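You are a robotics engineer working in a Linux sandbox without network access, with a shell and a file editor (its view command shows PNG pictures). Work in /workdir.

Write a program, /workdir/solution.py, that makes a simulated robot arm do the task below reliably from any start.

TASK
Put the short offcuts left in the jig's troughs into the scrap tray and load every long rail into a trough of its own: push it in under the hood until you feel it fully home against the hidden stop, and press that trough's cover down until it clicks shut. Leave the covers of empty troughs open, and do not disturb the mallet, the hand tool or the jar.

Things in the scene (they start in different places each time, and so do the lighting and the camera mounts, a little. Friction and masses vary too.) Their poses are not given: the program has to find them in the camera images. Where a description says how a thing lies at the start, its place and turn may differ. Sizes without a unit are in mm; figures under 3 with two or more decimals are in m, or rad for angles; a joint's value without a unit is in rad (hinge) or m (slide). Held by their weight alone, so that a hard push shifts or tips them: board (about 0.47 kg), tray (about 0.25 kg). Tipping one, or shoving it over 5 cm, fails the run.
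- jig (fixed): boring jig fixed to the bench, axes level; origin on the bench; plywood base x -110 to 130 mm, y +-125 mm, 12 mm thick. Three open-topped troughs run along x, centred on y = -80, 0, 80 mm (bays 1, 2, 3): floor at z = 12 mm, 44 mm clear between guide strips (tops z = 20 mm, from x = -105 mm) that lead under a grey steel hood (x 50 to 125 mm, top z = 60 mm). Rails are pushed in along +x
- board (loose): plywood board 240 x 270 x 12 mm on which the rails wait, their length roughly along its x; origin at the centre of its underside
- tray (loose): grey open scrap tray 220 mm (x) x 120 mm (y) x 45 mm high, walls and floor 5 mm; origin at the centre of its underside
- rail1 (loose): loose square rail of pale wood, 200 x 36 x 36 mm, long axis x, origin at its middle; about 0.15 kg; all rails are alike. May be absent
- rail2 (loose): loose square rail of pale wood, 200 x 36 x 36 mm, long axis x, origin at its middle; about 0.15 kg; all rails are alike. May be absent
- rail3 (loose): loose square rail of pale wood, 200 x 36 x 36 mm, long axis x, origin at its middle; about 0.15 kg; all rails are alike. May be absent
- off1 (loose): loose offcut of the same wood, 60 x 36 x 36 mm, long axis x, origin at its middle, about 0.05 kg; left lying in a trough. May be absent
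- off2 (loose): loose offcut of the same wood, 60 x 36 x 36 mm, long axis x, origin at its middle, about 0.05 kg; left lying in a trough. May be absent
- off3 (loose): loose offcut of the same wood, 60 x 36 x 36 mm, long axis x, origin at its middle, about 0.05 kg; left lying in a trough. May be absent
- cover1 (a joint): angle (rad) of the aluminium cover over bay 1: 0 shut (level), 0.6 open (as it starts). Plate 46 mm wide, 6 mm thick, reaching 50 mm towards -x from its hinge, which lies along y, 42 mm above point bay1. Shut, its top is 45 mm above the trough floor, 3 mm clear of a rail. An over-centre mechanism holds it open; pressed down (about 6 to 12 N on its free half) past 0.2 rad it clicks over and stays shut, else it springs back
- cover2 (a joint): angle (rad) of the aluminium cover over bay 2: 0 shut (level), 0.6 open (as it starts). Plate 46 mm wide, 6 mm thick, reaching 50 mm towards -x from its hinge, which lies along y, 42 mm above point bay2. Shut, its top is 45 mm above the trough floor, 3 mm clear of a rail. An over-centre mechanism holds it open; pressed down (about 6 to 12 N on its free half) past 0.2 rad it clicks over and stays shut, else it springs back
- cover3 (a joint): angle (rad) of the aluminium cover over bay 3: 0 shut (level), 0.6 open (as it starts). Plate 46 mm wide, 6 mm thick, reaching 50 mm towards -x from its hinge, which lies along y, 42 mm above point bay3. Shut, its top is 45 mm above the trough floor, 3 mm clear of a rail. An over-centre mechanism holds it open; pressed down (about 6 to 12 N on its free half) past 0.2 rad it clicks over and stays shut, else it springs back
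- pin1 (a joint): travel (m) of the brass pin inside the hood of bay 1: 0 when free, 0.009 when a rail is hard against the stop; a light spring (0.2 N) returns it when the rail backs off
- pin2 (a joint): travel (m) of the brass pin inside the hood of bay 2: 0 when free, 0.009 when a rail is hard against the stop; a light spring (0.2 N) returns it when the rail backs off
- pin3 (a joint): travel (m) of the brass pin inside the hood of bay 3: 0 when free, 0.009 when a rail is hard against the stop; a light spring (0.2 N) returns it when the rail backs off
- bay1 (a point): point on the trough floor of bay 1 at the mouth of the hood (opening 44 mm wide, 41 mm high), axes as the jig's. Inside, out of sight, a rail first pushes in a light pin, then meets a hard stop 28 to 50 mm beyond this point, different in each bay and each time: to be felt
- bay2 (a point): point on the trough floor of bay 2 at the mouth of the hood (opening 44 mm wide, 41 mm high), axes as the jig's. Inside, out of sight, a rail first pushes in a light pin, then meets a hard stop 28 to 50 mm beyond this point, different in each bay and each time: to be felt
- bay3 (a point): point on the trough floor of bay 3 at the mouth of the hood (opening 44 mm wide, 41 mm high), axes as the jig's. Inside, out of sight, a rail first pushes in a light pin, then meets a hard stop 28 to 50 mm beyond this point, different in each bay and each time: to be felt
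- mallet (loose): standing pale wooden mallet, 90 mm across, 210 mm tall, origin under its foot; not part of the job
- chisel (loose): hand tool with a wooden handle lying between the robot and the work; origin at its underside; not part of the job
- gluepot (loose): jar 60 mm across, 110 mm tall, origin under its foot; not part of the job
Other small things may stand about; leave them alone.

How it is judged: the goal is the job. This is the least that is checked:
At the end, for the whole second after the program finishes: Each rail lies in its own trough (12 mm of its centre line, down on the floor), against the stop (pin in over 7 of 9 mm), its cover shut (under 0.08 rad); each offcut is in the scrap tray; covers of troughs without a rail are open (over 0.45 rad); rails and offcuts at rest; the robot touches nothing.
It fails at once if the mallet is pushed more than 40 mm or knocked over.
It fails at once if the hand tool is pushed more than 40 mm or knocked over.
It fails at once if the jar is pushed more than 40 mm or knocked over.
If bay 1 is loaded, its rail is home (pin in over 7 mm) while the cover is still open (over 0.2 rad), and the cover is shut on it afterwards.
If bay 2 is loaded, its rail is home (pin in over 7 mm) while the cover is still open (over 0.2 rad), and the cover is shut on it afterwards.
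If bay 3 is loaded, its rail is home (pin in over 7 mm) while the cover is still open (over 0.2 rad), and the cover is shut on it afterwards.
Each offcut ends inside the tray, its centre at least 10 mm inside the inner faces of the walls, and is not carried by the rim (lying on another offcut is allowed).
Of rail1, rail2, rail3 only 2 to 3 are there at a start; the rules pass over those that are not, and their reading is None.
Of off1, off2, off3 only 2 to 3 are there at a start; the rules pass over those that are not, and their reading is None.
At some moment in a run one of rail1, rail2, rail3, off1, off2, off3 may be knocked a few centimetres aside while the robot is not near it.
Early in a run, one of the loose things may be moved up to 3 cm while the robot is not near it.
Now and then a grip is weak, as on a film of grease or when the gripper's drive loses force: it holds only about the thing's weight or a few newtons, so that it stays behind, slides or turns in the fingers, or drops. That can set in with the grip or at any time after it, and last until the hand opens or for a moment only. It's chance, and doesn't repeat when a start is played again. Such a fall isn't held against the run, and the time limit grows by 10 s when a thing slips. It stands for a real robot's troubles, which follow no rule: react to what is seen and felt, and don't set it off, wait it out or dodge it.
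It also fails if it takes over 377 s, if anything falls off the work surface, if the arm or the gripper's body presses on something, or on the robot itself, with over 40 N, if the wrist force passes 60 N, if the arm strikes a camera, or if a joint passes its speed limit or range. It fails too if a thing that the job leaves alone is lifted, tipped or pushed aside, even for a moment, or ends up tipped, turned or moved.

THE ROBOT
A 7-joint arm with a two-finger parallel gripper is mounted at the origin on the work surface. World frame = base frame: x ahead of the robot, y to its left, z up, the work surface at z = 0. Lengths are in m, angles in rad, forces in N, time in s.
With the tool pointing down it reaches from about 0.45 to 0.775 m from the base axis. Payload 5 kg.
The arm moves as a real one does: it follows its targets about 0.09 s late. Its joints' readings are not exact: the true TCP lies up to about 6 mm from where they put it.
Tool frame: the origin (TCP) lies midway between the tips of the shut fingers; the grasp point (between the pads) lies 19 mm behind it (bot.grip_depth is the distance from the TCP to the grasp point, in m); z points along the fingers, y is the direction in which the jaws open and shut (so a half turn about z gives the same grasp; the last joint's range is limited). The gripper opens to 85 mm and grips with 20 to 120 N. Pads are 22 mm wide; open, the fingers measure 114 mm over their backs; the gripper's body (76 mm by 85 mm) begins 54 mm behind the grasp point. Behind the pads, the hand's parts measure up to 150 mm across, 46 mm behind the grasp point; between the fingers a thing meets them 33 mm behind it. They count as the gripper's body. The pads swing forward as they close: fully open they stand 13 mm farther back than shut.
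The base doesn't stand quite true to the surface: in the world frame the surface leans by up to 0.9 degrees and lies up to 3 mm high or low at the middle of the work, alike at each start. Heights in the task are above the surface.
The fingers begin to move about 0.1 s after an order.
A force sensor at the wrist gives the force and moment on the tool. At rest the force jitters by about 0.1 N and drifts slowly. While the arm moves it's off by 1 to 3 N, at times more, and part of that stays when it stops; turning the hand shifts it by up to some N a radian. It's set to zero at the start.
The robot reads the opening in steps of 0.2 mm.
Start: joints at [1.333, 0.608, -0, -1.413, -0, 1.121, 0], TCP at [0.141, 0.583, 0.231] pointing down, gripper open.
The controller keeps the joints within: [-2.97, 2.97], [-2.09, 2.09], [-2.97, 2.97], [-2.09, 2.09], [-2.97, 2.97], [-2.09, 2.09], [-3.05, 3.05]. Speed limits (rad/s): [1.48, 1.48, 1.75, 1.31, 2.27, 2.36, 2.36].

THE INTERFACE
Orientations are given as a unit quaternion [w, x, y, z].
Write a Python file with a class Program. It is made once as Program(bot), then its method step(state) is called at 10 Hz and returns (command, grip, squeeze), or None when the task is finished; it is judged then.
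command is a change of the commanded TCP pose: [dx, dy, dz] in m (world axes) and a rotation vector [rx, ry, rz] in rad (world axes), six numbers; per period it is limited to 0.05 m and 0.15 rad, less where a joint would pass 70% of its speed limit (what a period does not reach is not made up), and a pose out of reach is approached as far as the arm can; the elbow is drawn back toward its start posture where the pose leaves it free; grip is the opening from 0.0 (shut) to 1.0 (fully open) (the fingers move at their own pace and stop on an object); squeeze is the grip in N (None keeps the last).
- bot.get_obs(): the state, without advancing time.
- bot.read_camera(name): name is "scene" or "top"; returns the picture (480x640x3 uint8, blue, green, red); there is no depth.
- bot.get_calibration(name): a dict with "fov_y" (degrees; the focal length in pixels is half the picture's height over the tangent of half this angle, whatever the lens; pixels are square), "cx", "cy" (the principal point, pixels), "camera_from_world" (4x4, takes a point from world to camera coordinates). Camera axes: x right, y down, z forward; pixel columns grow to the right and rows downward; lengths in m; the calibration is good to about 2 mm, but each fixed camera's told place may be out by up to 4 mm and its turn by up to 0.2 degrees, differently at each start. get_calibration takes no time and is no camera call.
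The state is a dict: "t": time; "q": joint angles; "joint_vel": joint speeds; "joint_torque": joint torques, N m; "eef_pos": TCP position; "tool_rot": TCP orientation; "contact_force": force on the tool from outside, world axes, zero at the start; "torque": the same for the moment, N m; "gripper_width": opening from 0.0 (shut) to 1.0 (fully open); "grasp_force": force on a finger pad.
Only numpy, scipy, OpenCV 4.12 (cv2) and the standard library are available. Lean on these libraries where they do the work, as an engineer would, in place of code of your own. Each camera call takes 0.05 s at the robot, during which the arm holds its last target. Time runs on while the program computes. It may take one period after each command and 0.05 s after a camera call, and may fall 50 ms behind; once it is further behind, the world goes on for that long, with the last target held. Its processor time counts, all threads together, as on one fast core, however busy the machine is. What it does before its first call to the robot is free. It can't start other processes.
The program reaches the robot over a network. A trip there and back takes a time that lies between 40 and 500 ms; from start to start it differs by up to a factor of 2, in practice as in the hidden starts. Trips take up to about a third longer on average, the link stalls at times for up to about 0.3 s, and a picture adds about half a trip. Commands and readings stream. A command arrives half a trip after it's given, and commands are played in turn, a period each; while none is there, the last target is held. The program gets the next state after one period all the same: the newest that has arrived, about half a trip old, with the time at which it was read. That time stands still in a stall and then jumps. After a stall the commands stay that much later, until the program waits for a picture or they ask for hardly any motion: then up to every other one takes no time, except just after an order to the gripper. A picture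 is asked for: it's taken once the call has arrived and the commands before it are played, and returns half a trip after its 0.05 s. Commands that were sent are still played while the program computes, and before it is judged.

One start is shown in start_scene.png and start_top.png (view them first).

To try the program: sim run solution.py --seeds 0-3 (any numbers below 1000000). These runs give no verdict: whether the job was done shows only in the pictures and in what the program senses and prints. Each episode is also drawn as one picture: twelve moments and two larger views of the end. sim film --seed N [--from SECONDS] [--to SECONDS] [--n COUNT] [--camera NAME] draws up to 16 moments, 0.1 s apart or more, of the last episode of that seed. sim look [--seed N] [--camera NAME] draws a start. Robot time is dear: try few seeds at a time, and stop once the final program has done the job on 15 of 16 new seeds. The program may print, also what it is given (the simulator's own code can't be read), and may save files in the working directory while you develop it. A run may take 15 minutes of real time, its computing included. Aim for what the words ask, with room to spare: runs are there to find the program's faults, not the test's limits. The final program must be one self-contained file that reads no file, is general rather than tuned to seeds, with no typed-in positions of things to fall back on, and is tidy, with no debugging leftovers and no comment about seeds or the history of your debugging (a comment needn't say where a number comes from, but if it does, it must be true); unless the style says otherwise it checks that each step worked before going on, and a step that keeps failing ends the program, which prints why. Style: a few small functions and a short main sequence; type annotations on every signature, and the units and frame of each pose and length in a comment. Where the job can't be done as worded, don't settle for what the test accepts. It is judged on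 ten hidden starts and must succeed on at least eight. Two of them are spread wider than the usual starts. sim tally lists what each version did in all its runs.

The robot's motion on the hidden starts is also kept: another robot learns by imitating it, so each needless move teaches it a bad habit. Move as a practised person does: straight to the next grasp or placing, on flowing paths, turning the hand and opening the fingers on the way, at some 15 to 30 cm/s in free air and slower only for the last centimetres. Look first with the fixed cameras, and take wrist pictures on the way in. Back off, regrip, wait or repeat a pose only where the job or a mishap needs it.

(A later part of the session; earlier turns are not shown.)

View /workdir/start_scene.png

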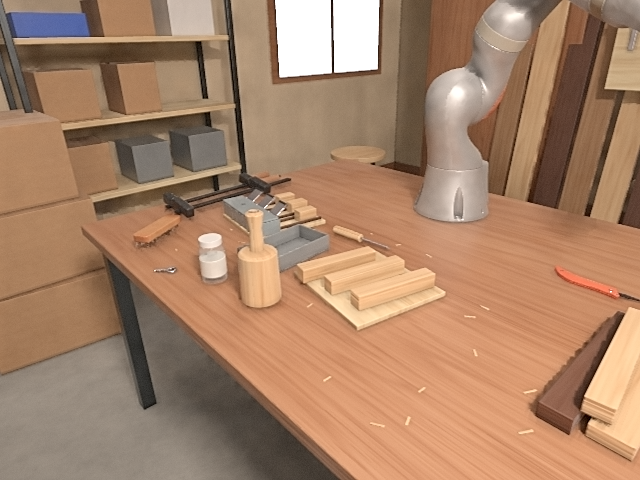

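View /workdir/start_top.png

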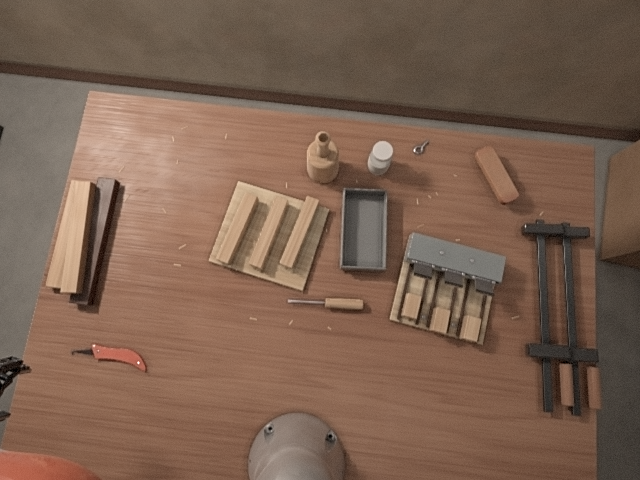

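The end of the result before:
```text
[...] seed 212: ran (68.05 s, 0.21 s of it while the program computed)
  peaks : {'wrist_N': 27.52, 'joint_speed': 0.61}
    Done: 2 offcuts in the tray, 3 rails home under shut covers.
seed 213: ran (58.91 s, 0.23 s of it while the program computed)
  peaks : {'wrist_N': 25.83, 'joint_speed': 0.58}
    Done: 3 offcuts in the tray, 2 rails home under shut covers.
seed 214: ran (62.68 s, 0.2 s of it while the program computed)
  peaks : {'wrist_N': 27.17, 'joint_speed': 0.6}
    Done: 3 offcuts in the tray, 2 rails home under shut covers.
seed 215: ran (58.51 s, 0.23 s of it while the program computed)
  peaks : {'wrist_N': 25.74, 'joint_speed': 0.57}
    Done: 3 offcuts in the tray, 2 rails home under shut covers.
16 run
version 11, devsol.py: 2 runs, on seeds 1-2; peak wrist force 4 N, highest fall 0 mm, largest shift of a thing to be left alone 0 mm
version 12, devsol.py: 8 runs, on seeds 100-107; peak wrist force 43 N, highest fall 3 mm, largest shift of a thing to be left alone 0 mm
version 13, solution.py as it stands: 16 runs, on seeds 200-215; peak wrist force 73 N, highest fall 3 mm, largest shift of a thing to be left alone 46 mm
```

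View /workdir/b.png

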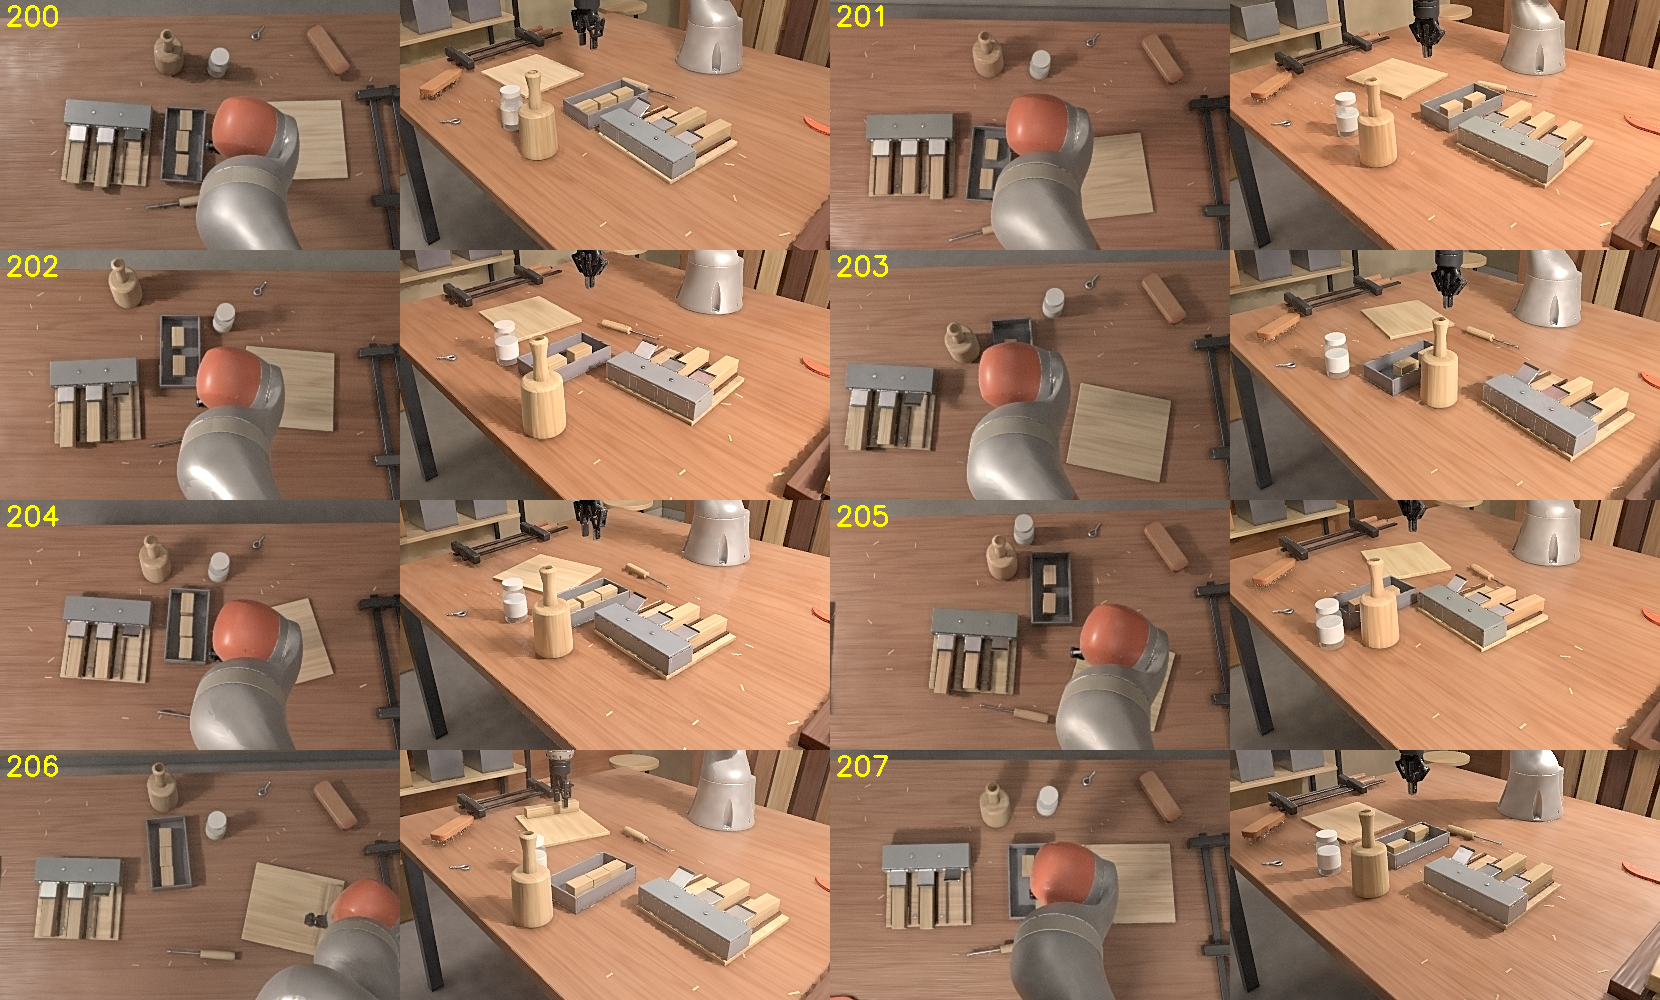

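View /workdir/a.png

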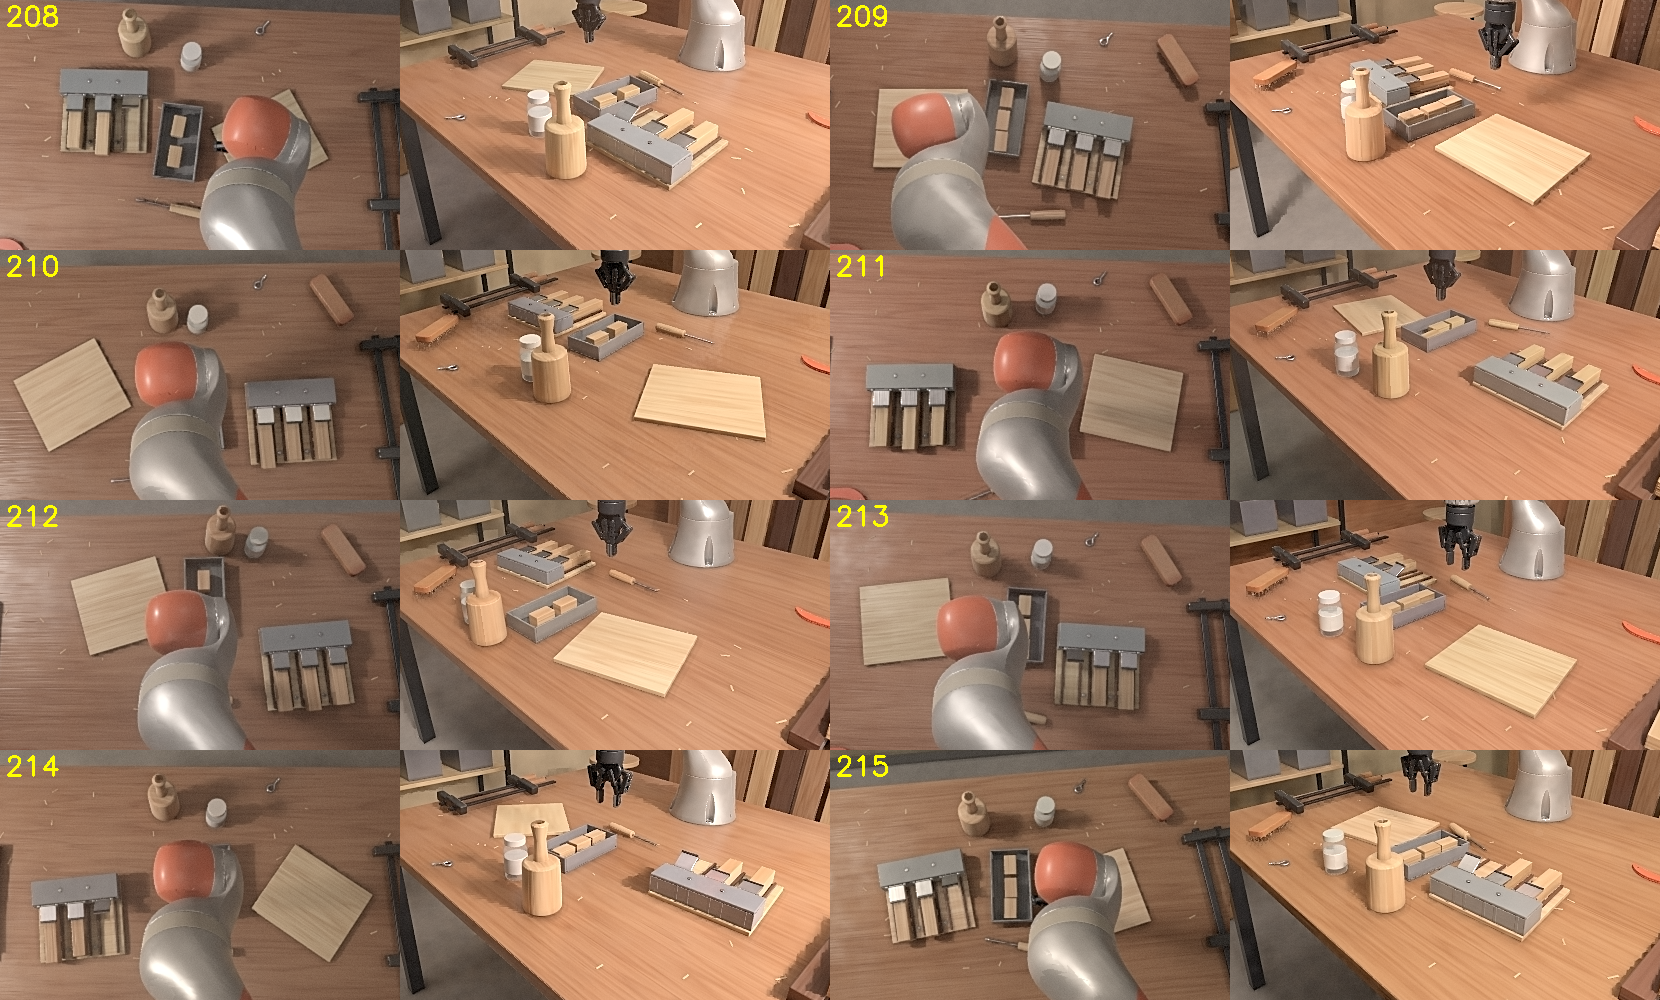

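```bash
cd /workdir && sim tally | tail -20; cat solution.py
```

```bash
cd /workdir && sim film --seed 203 --n 16 --camera top; sim film --seed 206 --from 56 --to 64 --n 16; ls pics | grep -E "203|206"
```

```text
versions 1-1: 2 runs
version 2, grab.py: 24 runs, on seeds 0-23; peak wrist force 0 N, highest fall 0 mm, largest shift of a thing to be left alone 0 mm
version 3, e1.py: 1 runs, on seeds 0; peak wrist force 60 N, highest fall 0 mm, largest shift of a thing to be left alone 0 mm
version 4, e1.py: 1 runs, on seeds 0; peak wrist force 54 N, highest fall 5 mm, largest shift of a thing to be left alone 0 mm
version 5, e2.py: 1 runs, on seeds 0; peak wrist force 3 N, highest fall 0 mm, largest shift of a thing to be left alone 0 mm
version 6, devsol.py: 1 runs, on seeds 0; peak wrist force 28 N, highest fall 2 mm, largest shift of a thing to be left alone 0 mm
version 7, devsol.py: 6 runs, on seeds 1-6; peak wrist force 42 N, highest fall 2 mm, largest shift of a thing to be left alone 0 mm
version 8, devsol.py: 10 runs, on seeds 2-3,7-14; peak wrist force 43 N, highest fall 13 mm, largest shift of a thing to be left alone 0 mm
version 9, devsol.py: 10 runs, on seeds 13,15-23; peak wrist force 65 N, highest fall 3 mm, largest shift of a thing to be left alone 0 mm
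version 10, devsol.py: 6 runs, on seeds 24-29; peak wrist force 30 N, highest fall 86 mm, largest shift of a thing to be left alone 0 mm
version 11, devsol.py: 2 runs, on seeds 1-2; peak wrist force 4 N, highest fall 0 mm, largest shift of a thing to be left alone 0 mm
version 12, devsol.py: 8 runs, on seeds 100-107; peak wrist force 43 N, highest fall 3 mm, largest shift of a thing to be left alone 0 mm
version 13, solution.py as it stands: 16 runs, on seeds 200-215; peak wrist force 73 N, highest fall 3 mm, largest shift of a thing to be left alone 46 mm
"""Clear the offcuts out of the jig, load the rails and shut their covers.

Units are m, rad, N and s. Unless a comment says otherwise, positions are in the
bench frame: the world frame, tilted so that the work surface is z = 0.
A pose is [x, y, z, yaw, pitch]; a positive pitch dips the pose's x axis.
The pose of a box is that of the middle of its top face. The pose of the hand is
that of the TCP, with the fingers pointing down and closing along the pose's y.

The arm is stiff and its readings come late, so a move that ends on something hard
never commands more than LEAD beyond the last measured position.
"""
from collections import deque
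from dataclasses import dataclass
from itertools import product
from typing import Any, Callable, Generator, Iterator, NamedTuple, Optional, Sequence

import cv2
import numpy as np
from scipy.ndimage import convolve1d
from scipy.optimize import linprog
from scipy.spatial.transform import Rotation

Array = np.ndarray
Size = tuple[float, float, float]  # m, along a box's own x, y, z
Box = tuple[Array, Size]
Face = tuple[float, Array]  # score and pose of a piece's top face
Reach = tuple[float, float]  # m, how far to search along a pose's own x and y
Order = tuple[Array, float, float]  # command (m, rad; world axes), grip (0 to 1), squeeze (N)
Steps = Generator[Order, None, Any]

# The bench frame in the world frame: the lean of the surface, measured by stereo.
BENCH_TURN = Rotation.from_rotvec([-0.0095, 0.0075, 0.0])
BENCH_ORIGIN = np.array([0.0, 0.0, 0.0012])
WORK_AREA, WORK_HALF = np.array([0.55, 0.0, 0.0, 0.0, 0.0]), 0.58  # square that is searched

SIDE = 0.036
RAIL, OFFCUT = (0.200, SIDE, SIDE), (0.060, SIDE, SIDE)
TRAY, BOARD = (0.220, 0.120, 0.045), (0.240, 0.270, 0.012)
TRAY_WALL = 0.005
JAR = (0.060, 0.060, 0.110)
MALLET = ((0.045, 0.01, 0.10), (0.014, 0.13, 0.20))  # head and handle: radius, z from, z to

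# Jig frame. Parts are (middle of the top face, size).
BAYS = (-0.080, 0.0, 0.080)  # y
FLOOR, PLAY = 0.012, 0.004  # z of a trough's floor; room on either side of a piece
NEAREST_STOP, FARTHEST_STOP = 0.078, 0.100  # x
HINGE, COVER_LIP = np.array([0.050, 0.0, 0.054]), np.array([-0.048, 0.0, 0.007])  # lip: from hinge, shut
COVER_OPEN = 0.6
HOOD = ((0.0875, 0.0, 0.060), (0.075, 0.250, 0.048))
BASE = ((0.010, 0.0, FLOOR), (0.240, 0.250, FLOOR))
STRIPS = [((-0.050, y + s, 0.020), (0.110, 0.006, 0.008)) for y in BAYS for s in (-0.025, 0.025)]
COVERS = [((0.029, y, 0.088), (0.042, 0.046, 0.034)) for y in BAYS]

# The arm (world frame) and the gripper.
SHOULDER, UPPER_ARM, FOREARM, WRIST_TO_TCP = np.array([0.0, 0.0, 0.36]), 0.42, 0.40, 0.30
MIN_SPAN, MAX_SPAN = 0.420, 0.805  # shoulder to wrist
FINGERS_DOWN = Rotation.from_rotvec([np.pi, 0.0, 0.0])
STROKE, FINGER = 0.085, 0.011  # full opening; thickness of a fingertip
PAD_SWING = 0.013  # how much higher the pads stand fully open than shut
GRIP_DEPTH, LET_GO = 0.019, 0.048  # TCP below the top of a piece; opening that frees it
LEAD = 0.0027  # about 30 N against something hard, pushing level
SIDE_GIVE = 4e-5  # m/N that the measured TCP moves on when the fingers are held up sideways
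TRAVEL_Z = 0.130  # TCP height at which a piece in hand clears the open covers
FAST, BRISK, SLOW = 0.28, 0.18, 0.07  # m/s
LIGHT_SQUEEZE, RAIL_SQUEEZE = 20.0, 40.0  # N
TRIES = 4


class GiveUp(Exception):
    """The job cannot go on; the message says why."""


# ---------------------------------------------------------------- geometry

def place(pose: Array, points: Any) -> Array:
    """Bench coordinates of points given in the level frame of a pose; both broadcast."""
    p, c, s = np.asarray(points, float), np.cos(pose[..., 3]), np.sin(pose[..., 3])
    x, y = c * p[..., 0] - s * p[..., 1], s * p[..., 0] + c * p[..., 1]
    return np.stack(np.broadcast_arrays(x, y, p[..., 2]), -1) + pose[..., :3]


def local(pose: Array, points: Array) -> Array:
    """Bench points in the level frame of a pose."""
    return place(np.array([0, 0, 0, -pose[3]]), points[..., :3] - pose[:3])


def attitude(pose: Array) -> Rotation:
    return Rotation.from_euler("ZY", pose[..., 3:])


def shifted(pose: Array, by: Any, yaw: float = 0.0, pitch: float = 0.0) -> Array:
    """A pose moved along its own axes and then turned."""
    return pose + np.append(attitude(pose).apply(by), [yaw, pitch])


def apart(a: Array, b: Array) -> float:
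    """The distance between two poses or points, seen from above."""
    return np.linalg.norm(a[:2] - b[:2])


def at_height(pose: Array, z: float) -> Array:
    return np.array([*pose[:2], z, *pose[3:]])


def patch(pose: Array, length: float, width: float, step: float) -> Array:
    """A level grid of bench points centred on a pose."""
    x, y = np.meshgrid(*[np.linspace(-s / 2, s / 2, round(s / step) + 1) for s in (length, width)])
    return place(pose, np.dstack([x, y, 0 * x]))


def heights(boxes: Sequence[Box], points: Array) -> Array:
    """Height of the tallest box, or of the bench, at each point."""
    return np.max([pose[2] * (np.abs(local(pose, points))[..., :2] <= np.divide(size[:2], 2)).all(-1)
                   for pose, size in boxes], 0)


def wrist(hand: Array) -> Array:
    """The vector from shoulder to wrist (world axes) for one or more hand poses."""
    point = hand[..., :3] + attitude(hand).apply([0, 0, WRIST_TO_TCP])
    return BENCH_TURN.apply(point) + BENCH_ORIGIN - SHOULDER


def least_pitch(hand_at: Callable[[float], Array], start: float = 0.0) -> float:
    """The smallest pitch at which a hand pose is not too near the base to be reached."""
    pitches = start + np.arange(0, 0.32, 0.02)
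    return next((p for p in pitches if np.linalg.norm(wrist(hand_at(p))) > MIN_SPAN + 0.003), pitches[-1])


# ---------------------------------------------------------------- vision

class View:
    """One picture, as layers that can be sampled at bench points."""

    def __init__(self, bot: Any, name: str) -> None:
        picture, cal = bot.read_camera(name).astype(np.float32), bot.get_calibration(name)
        focal = len(picture) / 2 / np.tan(np.radians(cal["fov_y"]) / 2)
        lens = np.array([[focal, 0, cal["cx"]], [0, focal, cal["cy"]], [0, 0, 1]])
        camera = lens @ np.asarray(cal["camera_from_world"])[:3]
        self.matrix = camera[:, :3] @ BENCH_TURN.as_matrix()
        self.eye = -np.linalg.solve(self.matrix, camera @ np.append(BENCH_ORIGIN, 1))
        b, g, r = cv2.split(cv2.log(cv2.GaussianBlur(picture, (0, 0), 0.6) + 10))
        self.colour = cv2.merge([g, 3 * (r - g), 2 * (g - b)])  # log brightness and two tints
        b, g, r = cv2.split(cv2.GaussianBlur(picture, (0, 0), 1.0))
        hue, saturation = (g - b) / np.maximum(r - b, 5), (r - b) / (r + 1)
        bench = patch(WORK_AREA, WORK_HALF, 2 * WORK_HALF, 0.02)
        self.grey = np.float32(saturation < 0.6 * np.median(self.sample(saturation, bench)))
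        yellowness = hue - np.median(self.sample(hue, bench))
        self.pale = np.clip((yellowness - 0.01) / 0.025, 0, 1) * (1 - self.grey)

    def pixels(self, points: Array) -> Array:
        p = (points - self.eye) @ self.matrix.T
        return np.float32(p[..., :2] / p[..., 2:])

    def sample(self, layer: Array, points: Array) -> Array:
        return cv2.remap(layer, self.pixels(points), None, cv2.INTER_LINEAR)

    def plan(self, layer: Array, pose: Array, half: Array, step: float) -> Array:
        """A layer seen from straight above, +-half about a pose: columns along its x, rows along its y."""
        corner, along, across = place(pose, np.append(-half, 0) + step * np.eye(3, k=-1))
        warp = self.matrix @ np.column_stack([along - corner, across - corner, corner - self.eye])
        shape = [round(2 * h / step) + 1 for h in half]
        return cv2.warpPerspective(layer, warp, shape, flags=cv2.INTER_LINEAR | cv2.WARP_INVERSE_MAP)


def blobs(view: View, layer: Array, z: float) -> Iterator[tuple[Array, Array]]:
    """Pose and (x, y) size of each solid patch of a layer, taken to lie at height z."""
    area, step = at_height(WORK_AREA, z), 0.003
    mask = np.uint8(view.plan(layer, area, np.full(2, WORK_HALF), step) > 0.5)
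    mask = cv2.morphologyEx(mask, cv2.MORPH_OPEN, np.ones((5, 5), np.uint8))
    for contour in cv2.findContours(mask, cv2.RETR_EXTERNAL, cv2.CHAIN_APPROX_SIMPLE)[0]:
        centre, size, angle = cv2.minAreaRect(contour)
        if angle > 45:
            size, angle = size[::-1], angle - 90
        offset = np.append(np.multiply(centre, step) - WORK_HALF, 0)
        yield shifted(area, offset, np.radians(angle)), np.multiply(size, step)


def find_blob(view: View, layer: Array, z: float, size: Sequence[float], slack: float) -> Optional[Array]:
    """Pose of the patch nearest to an (x, y) size, if one comes within slack of it."""
    misfits = [(np.hypot(*(extent - size[:2])), pose) for pose, extent in blobs(view, layer, z)]
    return min([(slack, None), *misfits], key=lambda m: m[0])[1]


def box_edges(top: Sequence[float], size: Size, eye: Array) -> list[Array]:
    """End points of the edges of a box that face the eye; all in the frame of the box's owner."""
    half = np.divide(size, 2)
    middle = np.subtract(top, [0, 0, half[2]])
    return [middle + half * (side + np.outer([-0.85, 0.85], side == 0))
            for side in map(np.array, product((-1, 0, 1), repeat=3))
            if np.abs(side).sum() == 2 and (side * (eye - middle) > half).any()]


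def edge_score(view: View, ends: Array, contrast: float) -> Array:
    """How plainly (0 to 1) each set of edges shows; ends is sets x edges x 2 x 3."""
    ends = view.pixels(ends)
    along = ends[:, :, 1:] - ends[:, :, :1]
    length = np.linalg.norm(along, axis=-1, keepdims=True) + 1e-6
    across = along[..., ::-1] * np.float32([0.8, -0.8]) / length
    line = ends[:, :, :1] + along * np.linspace(0, 1, 12, dtype=np.float32)[:, None]
    left, right = (cv2.remap(view.colour, side.reshape(len(ends), -1, 2), None, cv2.INTER_LINEAR)
                   for side in (line + across, line - across))
    jump = np.linalg.norm(cv2.resize(left - right, ends.shape[1::-1], interpolation=cv2.INTER_AREA), axis=-1)
    return np.average(jump / (jump + contrast), 1, np.sqrt(length[:, :, 0, 0]))


def refine(view: View, pose: Array, parts: Sequence[tuple], contrast: float, turn: float) -> Array:
    """The nearby pose at which the edges of a thing's parts fit best; turn is rad tried per m of shift tried."""
    edges = np.array([edge for part in parts for edge in box_edges(*part, local(pose, view.eye))])
    moves = np.array(list(product(range(-2, 3), range(-2, 3), [0], np.unique(np.arange(-2, 3) * turn), [0])))
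    for step in (0.0015, 0.0008, 0.0004):
        poses = pose + moves * step
        pose = poses[edge_score(view, place(poses[:, None, None], edges), contrast).argmax()]
    return pose


def square_up(view: View, pose: Array, size: Size) -> Array:
    """A box's rough pose made exact: its yaw from the direction of its edges, then its place from their fit."""
    for _ in range(2):
        colour = view.plan(view.colour, pose, np.divide(size[:2], 2) + 0.005, 0.002)
        slope = (cv2.Scharr(colour, -1, 1, 0) + 1j * cv2.Scharr(colour, -1, 0, 1))[1:-1, 1:-1]
        pose = pose + [0, 0, 0, np.angle(np.sum(slope ** 4 / (abs(slope) ** 2 + 1e-9))) / 4, 0]
        pose = refine(view, pose, [((0, 0, 0), size)], 0.08 if size == RAIL else 0.4, 0)
    return pose


def face_scores(view: View, size: Size, pose: Array, reach: Reach, evenness: float = 40) -> Iterator[Face]:
    """Likely top faces within reach of a pose, at its yaw: pale, four-edged and even along their length."""
    step = 0.003
    n, m, nx, ny = (round(length / step) for length in (size[0] / 2, size[1] / 2, *reach))
    half = np.array([n + nx + 2, m + ny + 2]) * step
    colour = view.plan(view.colour, pose, half, step)
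    along = cv2.blur(cv2.Sobel(colour, -1, 1, 0, ksize=1), (1, 2 * m - 3))
    across = cv2.blur(cv2.Sobel(colour, -1, 0, 1, ksize=1), (15, 1))
    end, side = (1 - 0.08 / (0.08 + cv2.sqrt(cv2.transform(d * d, np.ones((1, 3))))) for d in (along, across))
    side = cv2.blur(side, (2 * n - 15, 1))
    score = np.abs(np.roll(side, m, 0) * np.roll(side, -m, 0) * np.roll(end, n, 1) * np.roll(end, -n, 1)) ** 0.25
    ripple = np.abs(cv2.Sobel(along[..., 0], -1, 1, 0, ksize=1))  # plywood's grain runs crosswise
    score -= evenness * cv2.blur(np.minimum(ripple, 0.03), (2 * n - 7, 1))
    score *= cv2.blur(view.plan(view.pale, pose, half, step), (2 * n - 5, 2 * m - 5)) > 0.5
    score = score[m + 2:-m - 2, n + 2:-n - 2]
    for row, col in np.argwhere((score == cv2.dilate(score, np.ones((7, 7)))) & (score > 0)):
        yield score[row, col], shifted(pose, [(col - nx) * step, (row - ny) * step, 0])


def face_colour(view: View, size: Size, pose: Array) -> Array:
    return view.sample(view.colour, patch(pose, size[0] - 0.018, size[1] - 0.015, 0.005)).mean((0, 1))


def find_faces(view: View, size: Size, about: Array, reach: Reach, turn: float,
               colour: Optional[Array] = None) -> list[Face]:
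    """The separate top faces within reach and turn of a pose, best first."""
    step = 0.01 / size[0]
    yaws = about[3] + step * np.arange(-round(turn / step), round(turn / step) + 1)
    found = [face for yaw in yaws for face in face_scores(view, size, np.append(about[:3], [yaw, 0]), reach)]
    return ranked(view, size, found, colour)
< truncated lines 269-675 >
...  ys = np.linspace(-0.048, 0.048, 25)
    taken = heights(boxes, place(scene.tray, np.stack(np.meshgrid(xs, ys, 0), -1)))[..., 0] > 2 * TRAY_WALL
    for y in (0, -0.012, 0.012):
        margin = np.minimum(free_run(y, 0.024) - OFFCUT[0] / 2, free_run(y, 0.038) - 0.012)  # offcut; fingers
        if margin.max() > 0.003:
            enter = xs[np.argmax(margin >= min(margin.max(), 0.028))]
            leave = xs[np.argmax((margin > 0.001) & (abs(xs - enter) < 0.03))] if packing else enter
            return tuple(shifted(scene.tray, (x, y, TRAY_WALL + SIDE - TRAY[2])) for x in (enter, leave))
    x, y, _ = min((local(scene.tray, piece.pose) for piece in scene.scrap), key=np.linalg.norm, default=np.zeros(3))
    pose = shifted(scene.tray, (np.clip(x, -0.06, 0.06), np.clip(y, -0.025, 0.025), 0))
    pose = at_height(pose, heights(boxes, patch(pose, *OFFCUT[:2], 0.004)).max() + SIDE)
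    return pose, pose


def from_under_cover(arm: Arm, scene: Scene, piece: Piece) -> Array:
    """The hand pose, a little higher, from which the piece just gripped can rise without catching on a cover."""
    x, y, _ = local(scene.jig, shifted(piece.pose, (piece.size[0] / 2, 0, 0)))
    under = abs(y) < BASE[1][1] / 2 and -0.005 < x < HINGE[0] and piece.pose[2] < 0.065
    return arm.pose + np.append(attitude(scene.jig).apply([-(x + 0.005) * under, 0, 0.004]), [0, 0])


def scrap_offcut(arm: Arm, scene: Scene, piece: Piece) -> Steps:
    """Move an offcut to the tray; False if it was missed or lost on the way."""
    bay = scene.bay_of(piece.pose)
    grip = offcut_grip(scene, piece)
    free = yield from pick(arm, scene, piece, grip)
    if free is None:
        return False
    if bay is not None and not arm.calibrated:
        yield from feel_trough(arm, scene, bay, free)
    out, (enter, leave) = from_under_cover(arm, scene, piece), tray_slot(scene)
    low, down = grip.hand(shifted(enter, (0, 0, 0.02))), grip.hand(shifted(leave, (0, 0, 0.007)))
    if not (yield from arm.move([Way(out, SLOW), Way(at_height(out, TRAVEL_Z), BRISK),
                                 Way(at_height(low, TRAVEL_Z - 0.01), FAST), Way(low, BRISK), Way(down, SLOW)],
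                                arm.empty)):
        return False
    scene.todo.remove(piece)
    scene.scrap.append(piece)
    piece.pose, arm.opening = leave, LET_GO
    yield from arm.wait(1)
    scene.look(arm.pose)
    return True


def round_uprights(scene: Scene, grip: Grip, start: Array, end: Array) -> Array:
    """A hand pose between two others, drawn towards the base until the rail keeps clear of mallet and jar."""
    for retreat in np.arange(0, 0.2, 0.02):
        via = (2 * start + end) / 3 - [retreat, 0, 0, 0, 0]
        hands = np.linspace([start, via], [via, end], 15).reshape(-1, 1, 5)
        rail = place(hands, np.outer(np.linspace(0, RAIL[0] / 2 - grip.ahead, 5), [1, 0, 0]))
        distance = np.linalg.norm(rail[:, :, None, :2] - scene.uprights, axis=-1).min(1)
        if (distance > np.minimum(0.125, distance[0] - 0.003)).all():
            break
    return via


def insert_rail(arm: Arm, scene: Scene, piece: Piece, bay: float, grip: Grip) -> Steps:
    """Carry the rail in hand to a trough and slide it in nose first, tail clear of whatever lies behind.

    False if the rail is lost. If its nose meets the floor early, or the pads bear harder than they
    should, it has shifted in the fingers: it is then laid down in the trough and gripped afresh.
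    """
    def hand(x: float, lift: float, pitch: float) -> Array:
        return grip.hand(rail_at(scene.jig, bay, x, lift, pitch))

    def reachable(x: float, lift: float, pitch: float) -> Array:
        return hand(x, lift, least_pitch(lambda p: hand(x, lift, p), pitch))

    def upset() -> bool:
        lowering = mouth[2] + 0.008 < arm.position[2] < 0.11 and apart(arm.position, dip) < 0.06
        return arm.empty() or (lowering and (arm.jolt()[2] > 3.5 or arm.pad_force > RAIL_SQUEEZE + 4))

    entry, dip, mouth = reachable(-0.012, 0.025, 0.16), reachable(0.022, 0.003, 0.16), hand(0.045, 0.0005, 0.03)
    start, end = at_height(arm.pose, max(TRAVEL_Z, arm.pose[2] + 0.05)), at_height(entry, TRAVEL_Z + 0.01)
    via, arm.squeeze = round_uprights(scene, grip, start, end), RAIL_SQUEEZE
    inside = Way(hand(NEAREST_STOP - 0.011, 0.0005, 0.03), 0.05)
    if (yield from arm.move([Way(from_under_cover(arm, scene, piece), SLOW), Way(start, BRISK), Way(via, FAST),
                             Way(end, FAST), Way(entry, BRISK), Way(dip, SLOW), Way(mouth, 0.03), inside], upset)):
        return True
    ways = [Way(pose, SLOW) for pose in (entry, dip) if pose[2] < arm.pose[2]]
    return ((yield from arm.move([*ways, Way(hand(0.04, 0.003, 0.07), 0.03)], arm.empty))
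            and (yield from regrip(arm, scene, hand(0.04, 0, 0))))


def regrip(arm: Arm, scene: Scene, hand: Array) -> Steps:
    """Let go of a rail that lies in its trough and grip it at another hand pose; False if it is not there."""
    print("A rail has shifted in the fingers or caught: gripping it afresh.")
    yield from open_fingers(arm)
    yield from arm.move([Way(pads_level(hand, arm.opening), SLOW)])
    return (yield from close_fingers(arm, scene, hand))


def push_home(arm: Arm, scene: Scene, bay: float, grip: Grip) -> Steps:
    """Push the rail in hand along its trough until it is felt hard against the stop, and let go.

    If the fingers slide along it, or it catches at the hood's mouth, it is gripped afresh.
    """
    ahead, left, _ = attitude(scene.jig).apply(np.eye(3))
    lever = RAIL[0] / 2 - grip.ahead  # from the TCP to the rail's front end

    def give_way(pose: Array) -> Array:
        """Lower the rail's tail until it is level or borne by the floor, and yield to the guide strips."""
        force = arm.force - free
        sink = -0.001 if force[2] > 8 else 0.0015 * (force[2] < 4 and pose[4] - grip.lean > 0.008)
        aside = 0.0002 * np.sign(force @ left) * (abs(force @ left) > 4)
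        return pose + np.append(aside * left - [0, 0, sink * lever], [0, -sink])

    for _ in range(TRIES):
        free, arm.squeeze = np.median(list(arm.forces)[-5:], 0), RAIL_SQUEEZE
        distance = FARTHEST_STOP + 0.01 - lever - local(scene.jig, arm.pose)[0]
        stopped = yield from arm.feel(ahead, distance, 15, free, give_way)
        front = local(scene.jig, arm.position)[0] + lever
        yield arm.order(arm.pose + np.append(ahead * ((arm.position - arm.pose[:3]) @ ahead), [0, 0]))
        if stopped and front > NEAREST_STOP - 0.014:
            scene.loaded[bay] = front
            return (yield from open_fingers(arm))
        if stopped:
            yield from arm.move([Way(arm.pose - np.append(0.01 * ahead, [0, 0]), SLOW)])
        again = rail_at(scene.jig, bay, front - 0.01 if stopped else NEAREST_STOP, 0, 0)
        if not (yield from regrip(arm, scene, grip.hand(again))):
            break
    raise GiveUp("a rail cannot be felt against its stop")


def shut_cover(arm: Arm, scene: Scene, bay: float) -> Steps:
    """Press a cover's lip down along its arc with shut fingers until it is felt to click away from them."""
    def lip(angle: float, above: float) -> Array:
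        return shifted(scene.jig, HINGE + Rotation.from_euler("y", angle).apply(COVER_LIP) + [0, bay, above])

    def note() -> bool:
        readings.append((arm.position[2], arm.force[2]))
        return False

    for _ in range(TRIES):
        readings: list[tuple[float, float]] = []  # TCP height, upward force
        over = lip(COVER_OPEN, 0.022)
        yield from arm.move([Way(at_height(arm.pose, max(arm.pose[2], 0.06)), BRISK),
                             Way(at_height(arm.pose, over[2]), BRISK, 0.0), Way(over, BRISK),
                             Way(lip(COVER_OPEN, 0.005), SLOW), Way(lip(COVER_OPEN, 0), 0.025),
                             Way(lip(0.45, 0), 0.025), Way(lip(0.25, 0), 0.025)], note)
        z, force = np.transpose(readings[np.argmax(readings, 0)[0]:])
        z -= lip(COVER_OPEN, 0)[2]
        free = np.median(force[z > 0.006])
        touch = np.argmax((force > free + 3) & (z < 0.008))
        if touch == 0:
            continue
        error = np.clip(0, z[touch], z[touch - 1])  # the least height error that explains the first touch
        for angle in (0.12, 0.08):
            yield from arm.move([Way(lip(angle, error), 0.025)])
            yield from arm.wait(7, lambda: arm.force[2] < free + 1.5)
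            if arm.force[2] < free + 1.5:
                return
    raise GiveUp("a cover does not click shut")


def part_rails(arm: Arm, pair: Sequence[Piece]) -> Steps:
    """Open a gap between two rails: the shut fingers push the foremost on, then sweep the other's tail aside."""
    print("Two rails lie too close together: parting them.")
    rear, fore = sorted(pair, key=lambda piece: local(pair[0].pose, piece.pose)[0])
    x, y, _ = local(fore.pose, shifted(rear.pose, (-RAIL[0] / 2 + 0.015, 0, 0)))  # the other's tail, frame of fore
    side, behind = np.copysign(1, y), -RAIL[0] / 2 - 0.022
    down, beside, aside = (shifted(fore.pose, (*point, -0.022)) for point in (
        (min(x, behind), y - side * 0.042), (x, y - side * 0.042), (x, y + side * 0.035)))
    yield from arm.move([Way(at_height(arm.pose, max(arm.pose[2], 0.11)), BRISK), Way(at_height(down, 0.11), FAST, 0.0),
                         Way(down, BRISK), Way(beside, SLOW), Way(aside, SLOW)])
    rear.astray = fore.astray = True


def free_bays(scene: Scene, piece: Optional[Piece]) -> list[float]:
    """The troughs that hold nothing (but that piece), farthest from the base first."""
    boxes = scene.boxes(piece)
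    lanes = {bay: shifted(scene.jig, (-0.08, bay, 0)) for bay in BAYS}
    free = [bay for bay, lane in lanes.items() if heights(boxes, patch(lane, 0.17, 0.07, 0.005)).max() < 0.03]
    return sorted(free, key=lambda bay: -np.hypot(*lanes[bay][:2]))


def load_rail(arm: Arm, scene: Scene, piece: Piece) -> Steps:
    """Load a rail into a free trough and shut the cover; False if it was missed or lost on the way."""
    free, fallen_into = free_bays(scene, piece), scene.bay_of(piece.pose)
    bay = fallen_into if fallen_into in free else free[0]
    grip = rail_grip(piece.pose, rail_at(scene.jig, bay, 0.04, 0, 0))
    if (yield from pick(arm, scene, piece, grip)) is None:
        return False
    if bay != fallen_into and not (yield from insert_rail(arm, scene, piece, bay, grip)):
        return False
    scene.todo.remove(piece)
    yield from push_home(arm, scene, bay, grip)
    yield from shut_cover(arm, scene, bay)
    if scene.todo and all(other.size == RAIL for other in scene.todo):
        scene.look(arm.pose)
    return True


def reseat_rail(arm: Arm, scene: Scene, bay: float) -> Steps:
    """Push a loaded rail that has been knocked back home again."""
    print("A loaded rail was knocked back: pushing it home again.")
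    front = scene.loaded.pop(bay)
    piece = Piece(RAIL, rail_at(scene.jig, bay, front, 0, 0), 0, np.zeros(3))
    grip = rail_grip(piece.pose)
    scene.reseats += 1
    if scene.reseats > TRIES or (yield from pick(arm, scene, piece, grip)) is None:
        raise GiveUp("a rail that was knocked back cannot be brought home again")
    yield from push_home(arm, scene, bay, grip)


def look_past_arm(arm: Arm, scene: Scene, pose: Array, swing: float) -> Steps:
    """Swing the arm away from a pose by an angle, across the bench if positive, and look."""
    bearing = np.arctan2(pose[1], pose[0]) - swing * np.copysign(1, pose[1])
    aside = np.array([0.5 * np.cos(bearing), 0.5 * np.sin(bearing), TRAVEL_Z + 0.02, scene.jig[3], 0])
    yield from arm.move([Way(at_height(arm.pose, max(arm.pose[2], TRAVEL_Z)), BRISK), Way(aside, FAST)])
    scene.look(arm.pose)


def search(arm: Arm, scene: Scene, piece: Piece) -> Steps:
    """Find a piece again: from where the arm stands, else with the arm to one side of it, else to the other."""
    scene.look(arm.pose)
    for swing in (0.85, -0.85):
        if piece.astray:
            yield from look_past_arm(arm, scene, piece.pose, swing)
    if piece.astray:
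        raise GiveUp("a rail or an offcut has gone out of sight")


def rail_room(scene: Scene, piece: Piece) -> float:
    """The free width on the tighter side of a rail, where it is to be gripped."""
    return finger_room(scene, piece, rail_grip(piece.pose).hand(piece.pose)).min()


def next_piece(arm: Arm, scene: Scene) -> Piece:
    """Offcuts leave the jig on the way out to the board, and rails come on the way back."""
    offcuts = [p for p in scene.todo if p.size == OFFCUT]
    rails = [p for p in scene.todo if p.size == RAIL and free_bays(scene, p)]
    if offcuts and (not rails or len(scene.scrap) <= len(scene.loaded) or not arm.calibrated):
        return max(offcuts, key=lambda p: (scene.bay_of(p.pose) is None, abs(p.pose[1])))
    if not rails:
        raise GiveUp("no trough is free for the next rail")
    return min(rails, key=lambda p: (-min(rail_room(scene, p), 0.03), not p.fresh, apart(p.pose, scene.jig)))


def put_away(arm: Arm, scene: Scene, piece: Piece) -> Steps:
    """One attempt at a piece; if it is missed or lost it goes astray where the hand then is."""
    name = "rail" if piece.size == RAIL else "offcut"
    piece.attempts += 1
    if piece.attempts > TRIES:
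        raise GiveUp(f"the same {name} failed {TRIES} times")
    rails = sorted((p for p in scene.todo if p.size == RAIL and apart(p.pose, piece.pose) < 0.12),
                   key=lambda p: abs(local(p.pose, rail_grip(piece.pose).hand(piece.pose))[1]))
    if piece.size == RAIL and len(rails) > 1 and rail_room(scene, piece) < 2 * FINGER:
        yield from part_rails(arm, rails[:2])
    elif not (yield from (load_rail if piece.size == RAIL else scrap_offcut)(arm, scene, piece)):
        print(f"Missed or lost the {name}: looking for it.")
        piece.pose, piece.astray = np.append(arm.position[:2], [FLOOR + SIDE, scene.jig[3], 0]), True


def job(arm: Arm, bot: Any) -> Steps:
    scene = Scene(bot)
    while scene.todo or scene.dislodged:
        astray = [piece for piece in scene.todo if piece.astray]
        if astray:
            yield from search(arm, scene, astray[0])
        elif scene.dislodged:
            yield from reseat_rail(arm, scene, scene.dislodged.pop())
        else:
            yield from put_away(arm, scene, next_piece(arm, scene))
        if not scene.todo and not scene.dislodged:
            yield from look_past_arm(arm, scene, scene.jig, 0.65)
    print(f"Done: {len(scene.scrap)} offcuts in the tray, {len(scene.loaded)} rails home under shut covers.")


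class Program:
    def __init__(self, bot: Any) -> None:
        self.arm = Arm(bot.get_obs())
        self.orders = job(self.arm, bot)

    def step(self, state: dict) -> Optional[Order]:
        self.arm.read(state)
        try:
            return next(self.orders, None)
        except GiveUp as reason:
            print(f"Stopped: {reason}.")
            return None
```

```text
picture: /workdir/pics/part_1_203.png
picture: /workdir/pics/part_2_206.png
film_88_203.png
film_88_206.png
part_1_203.png
part_2_206.png
```

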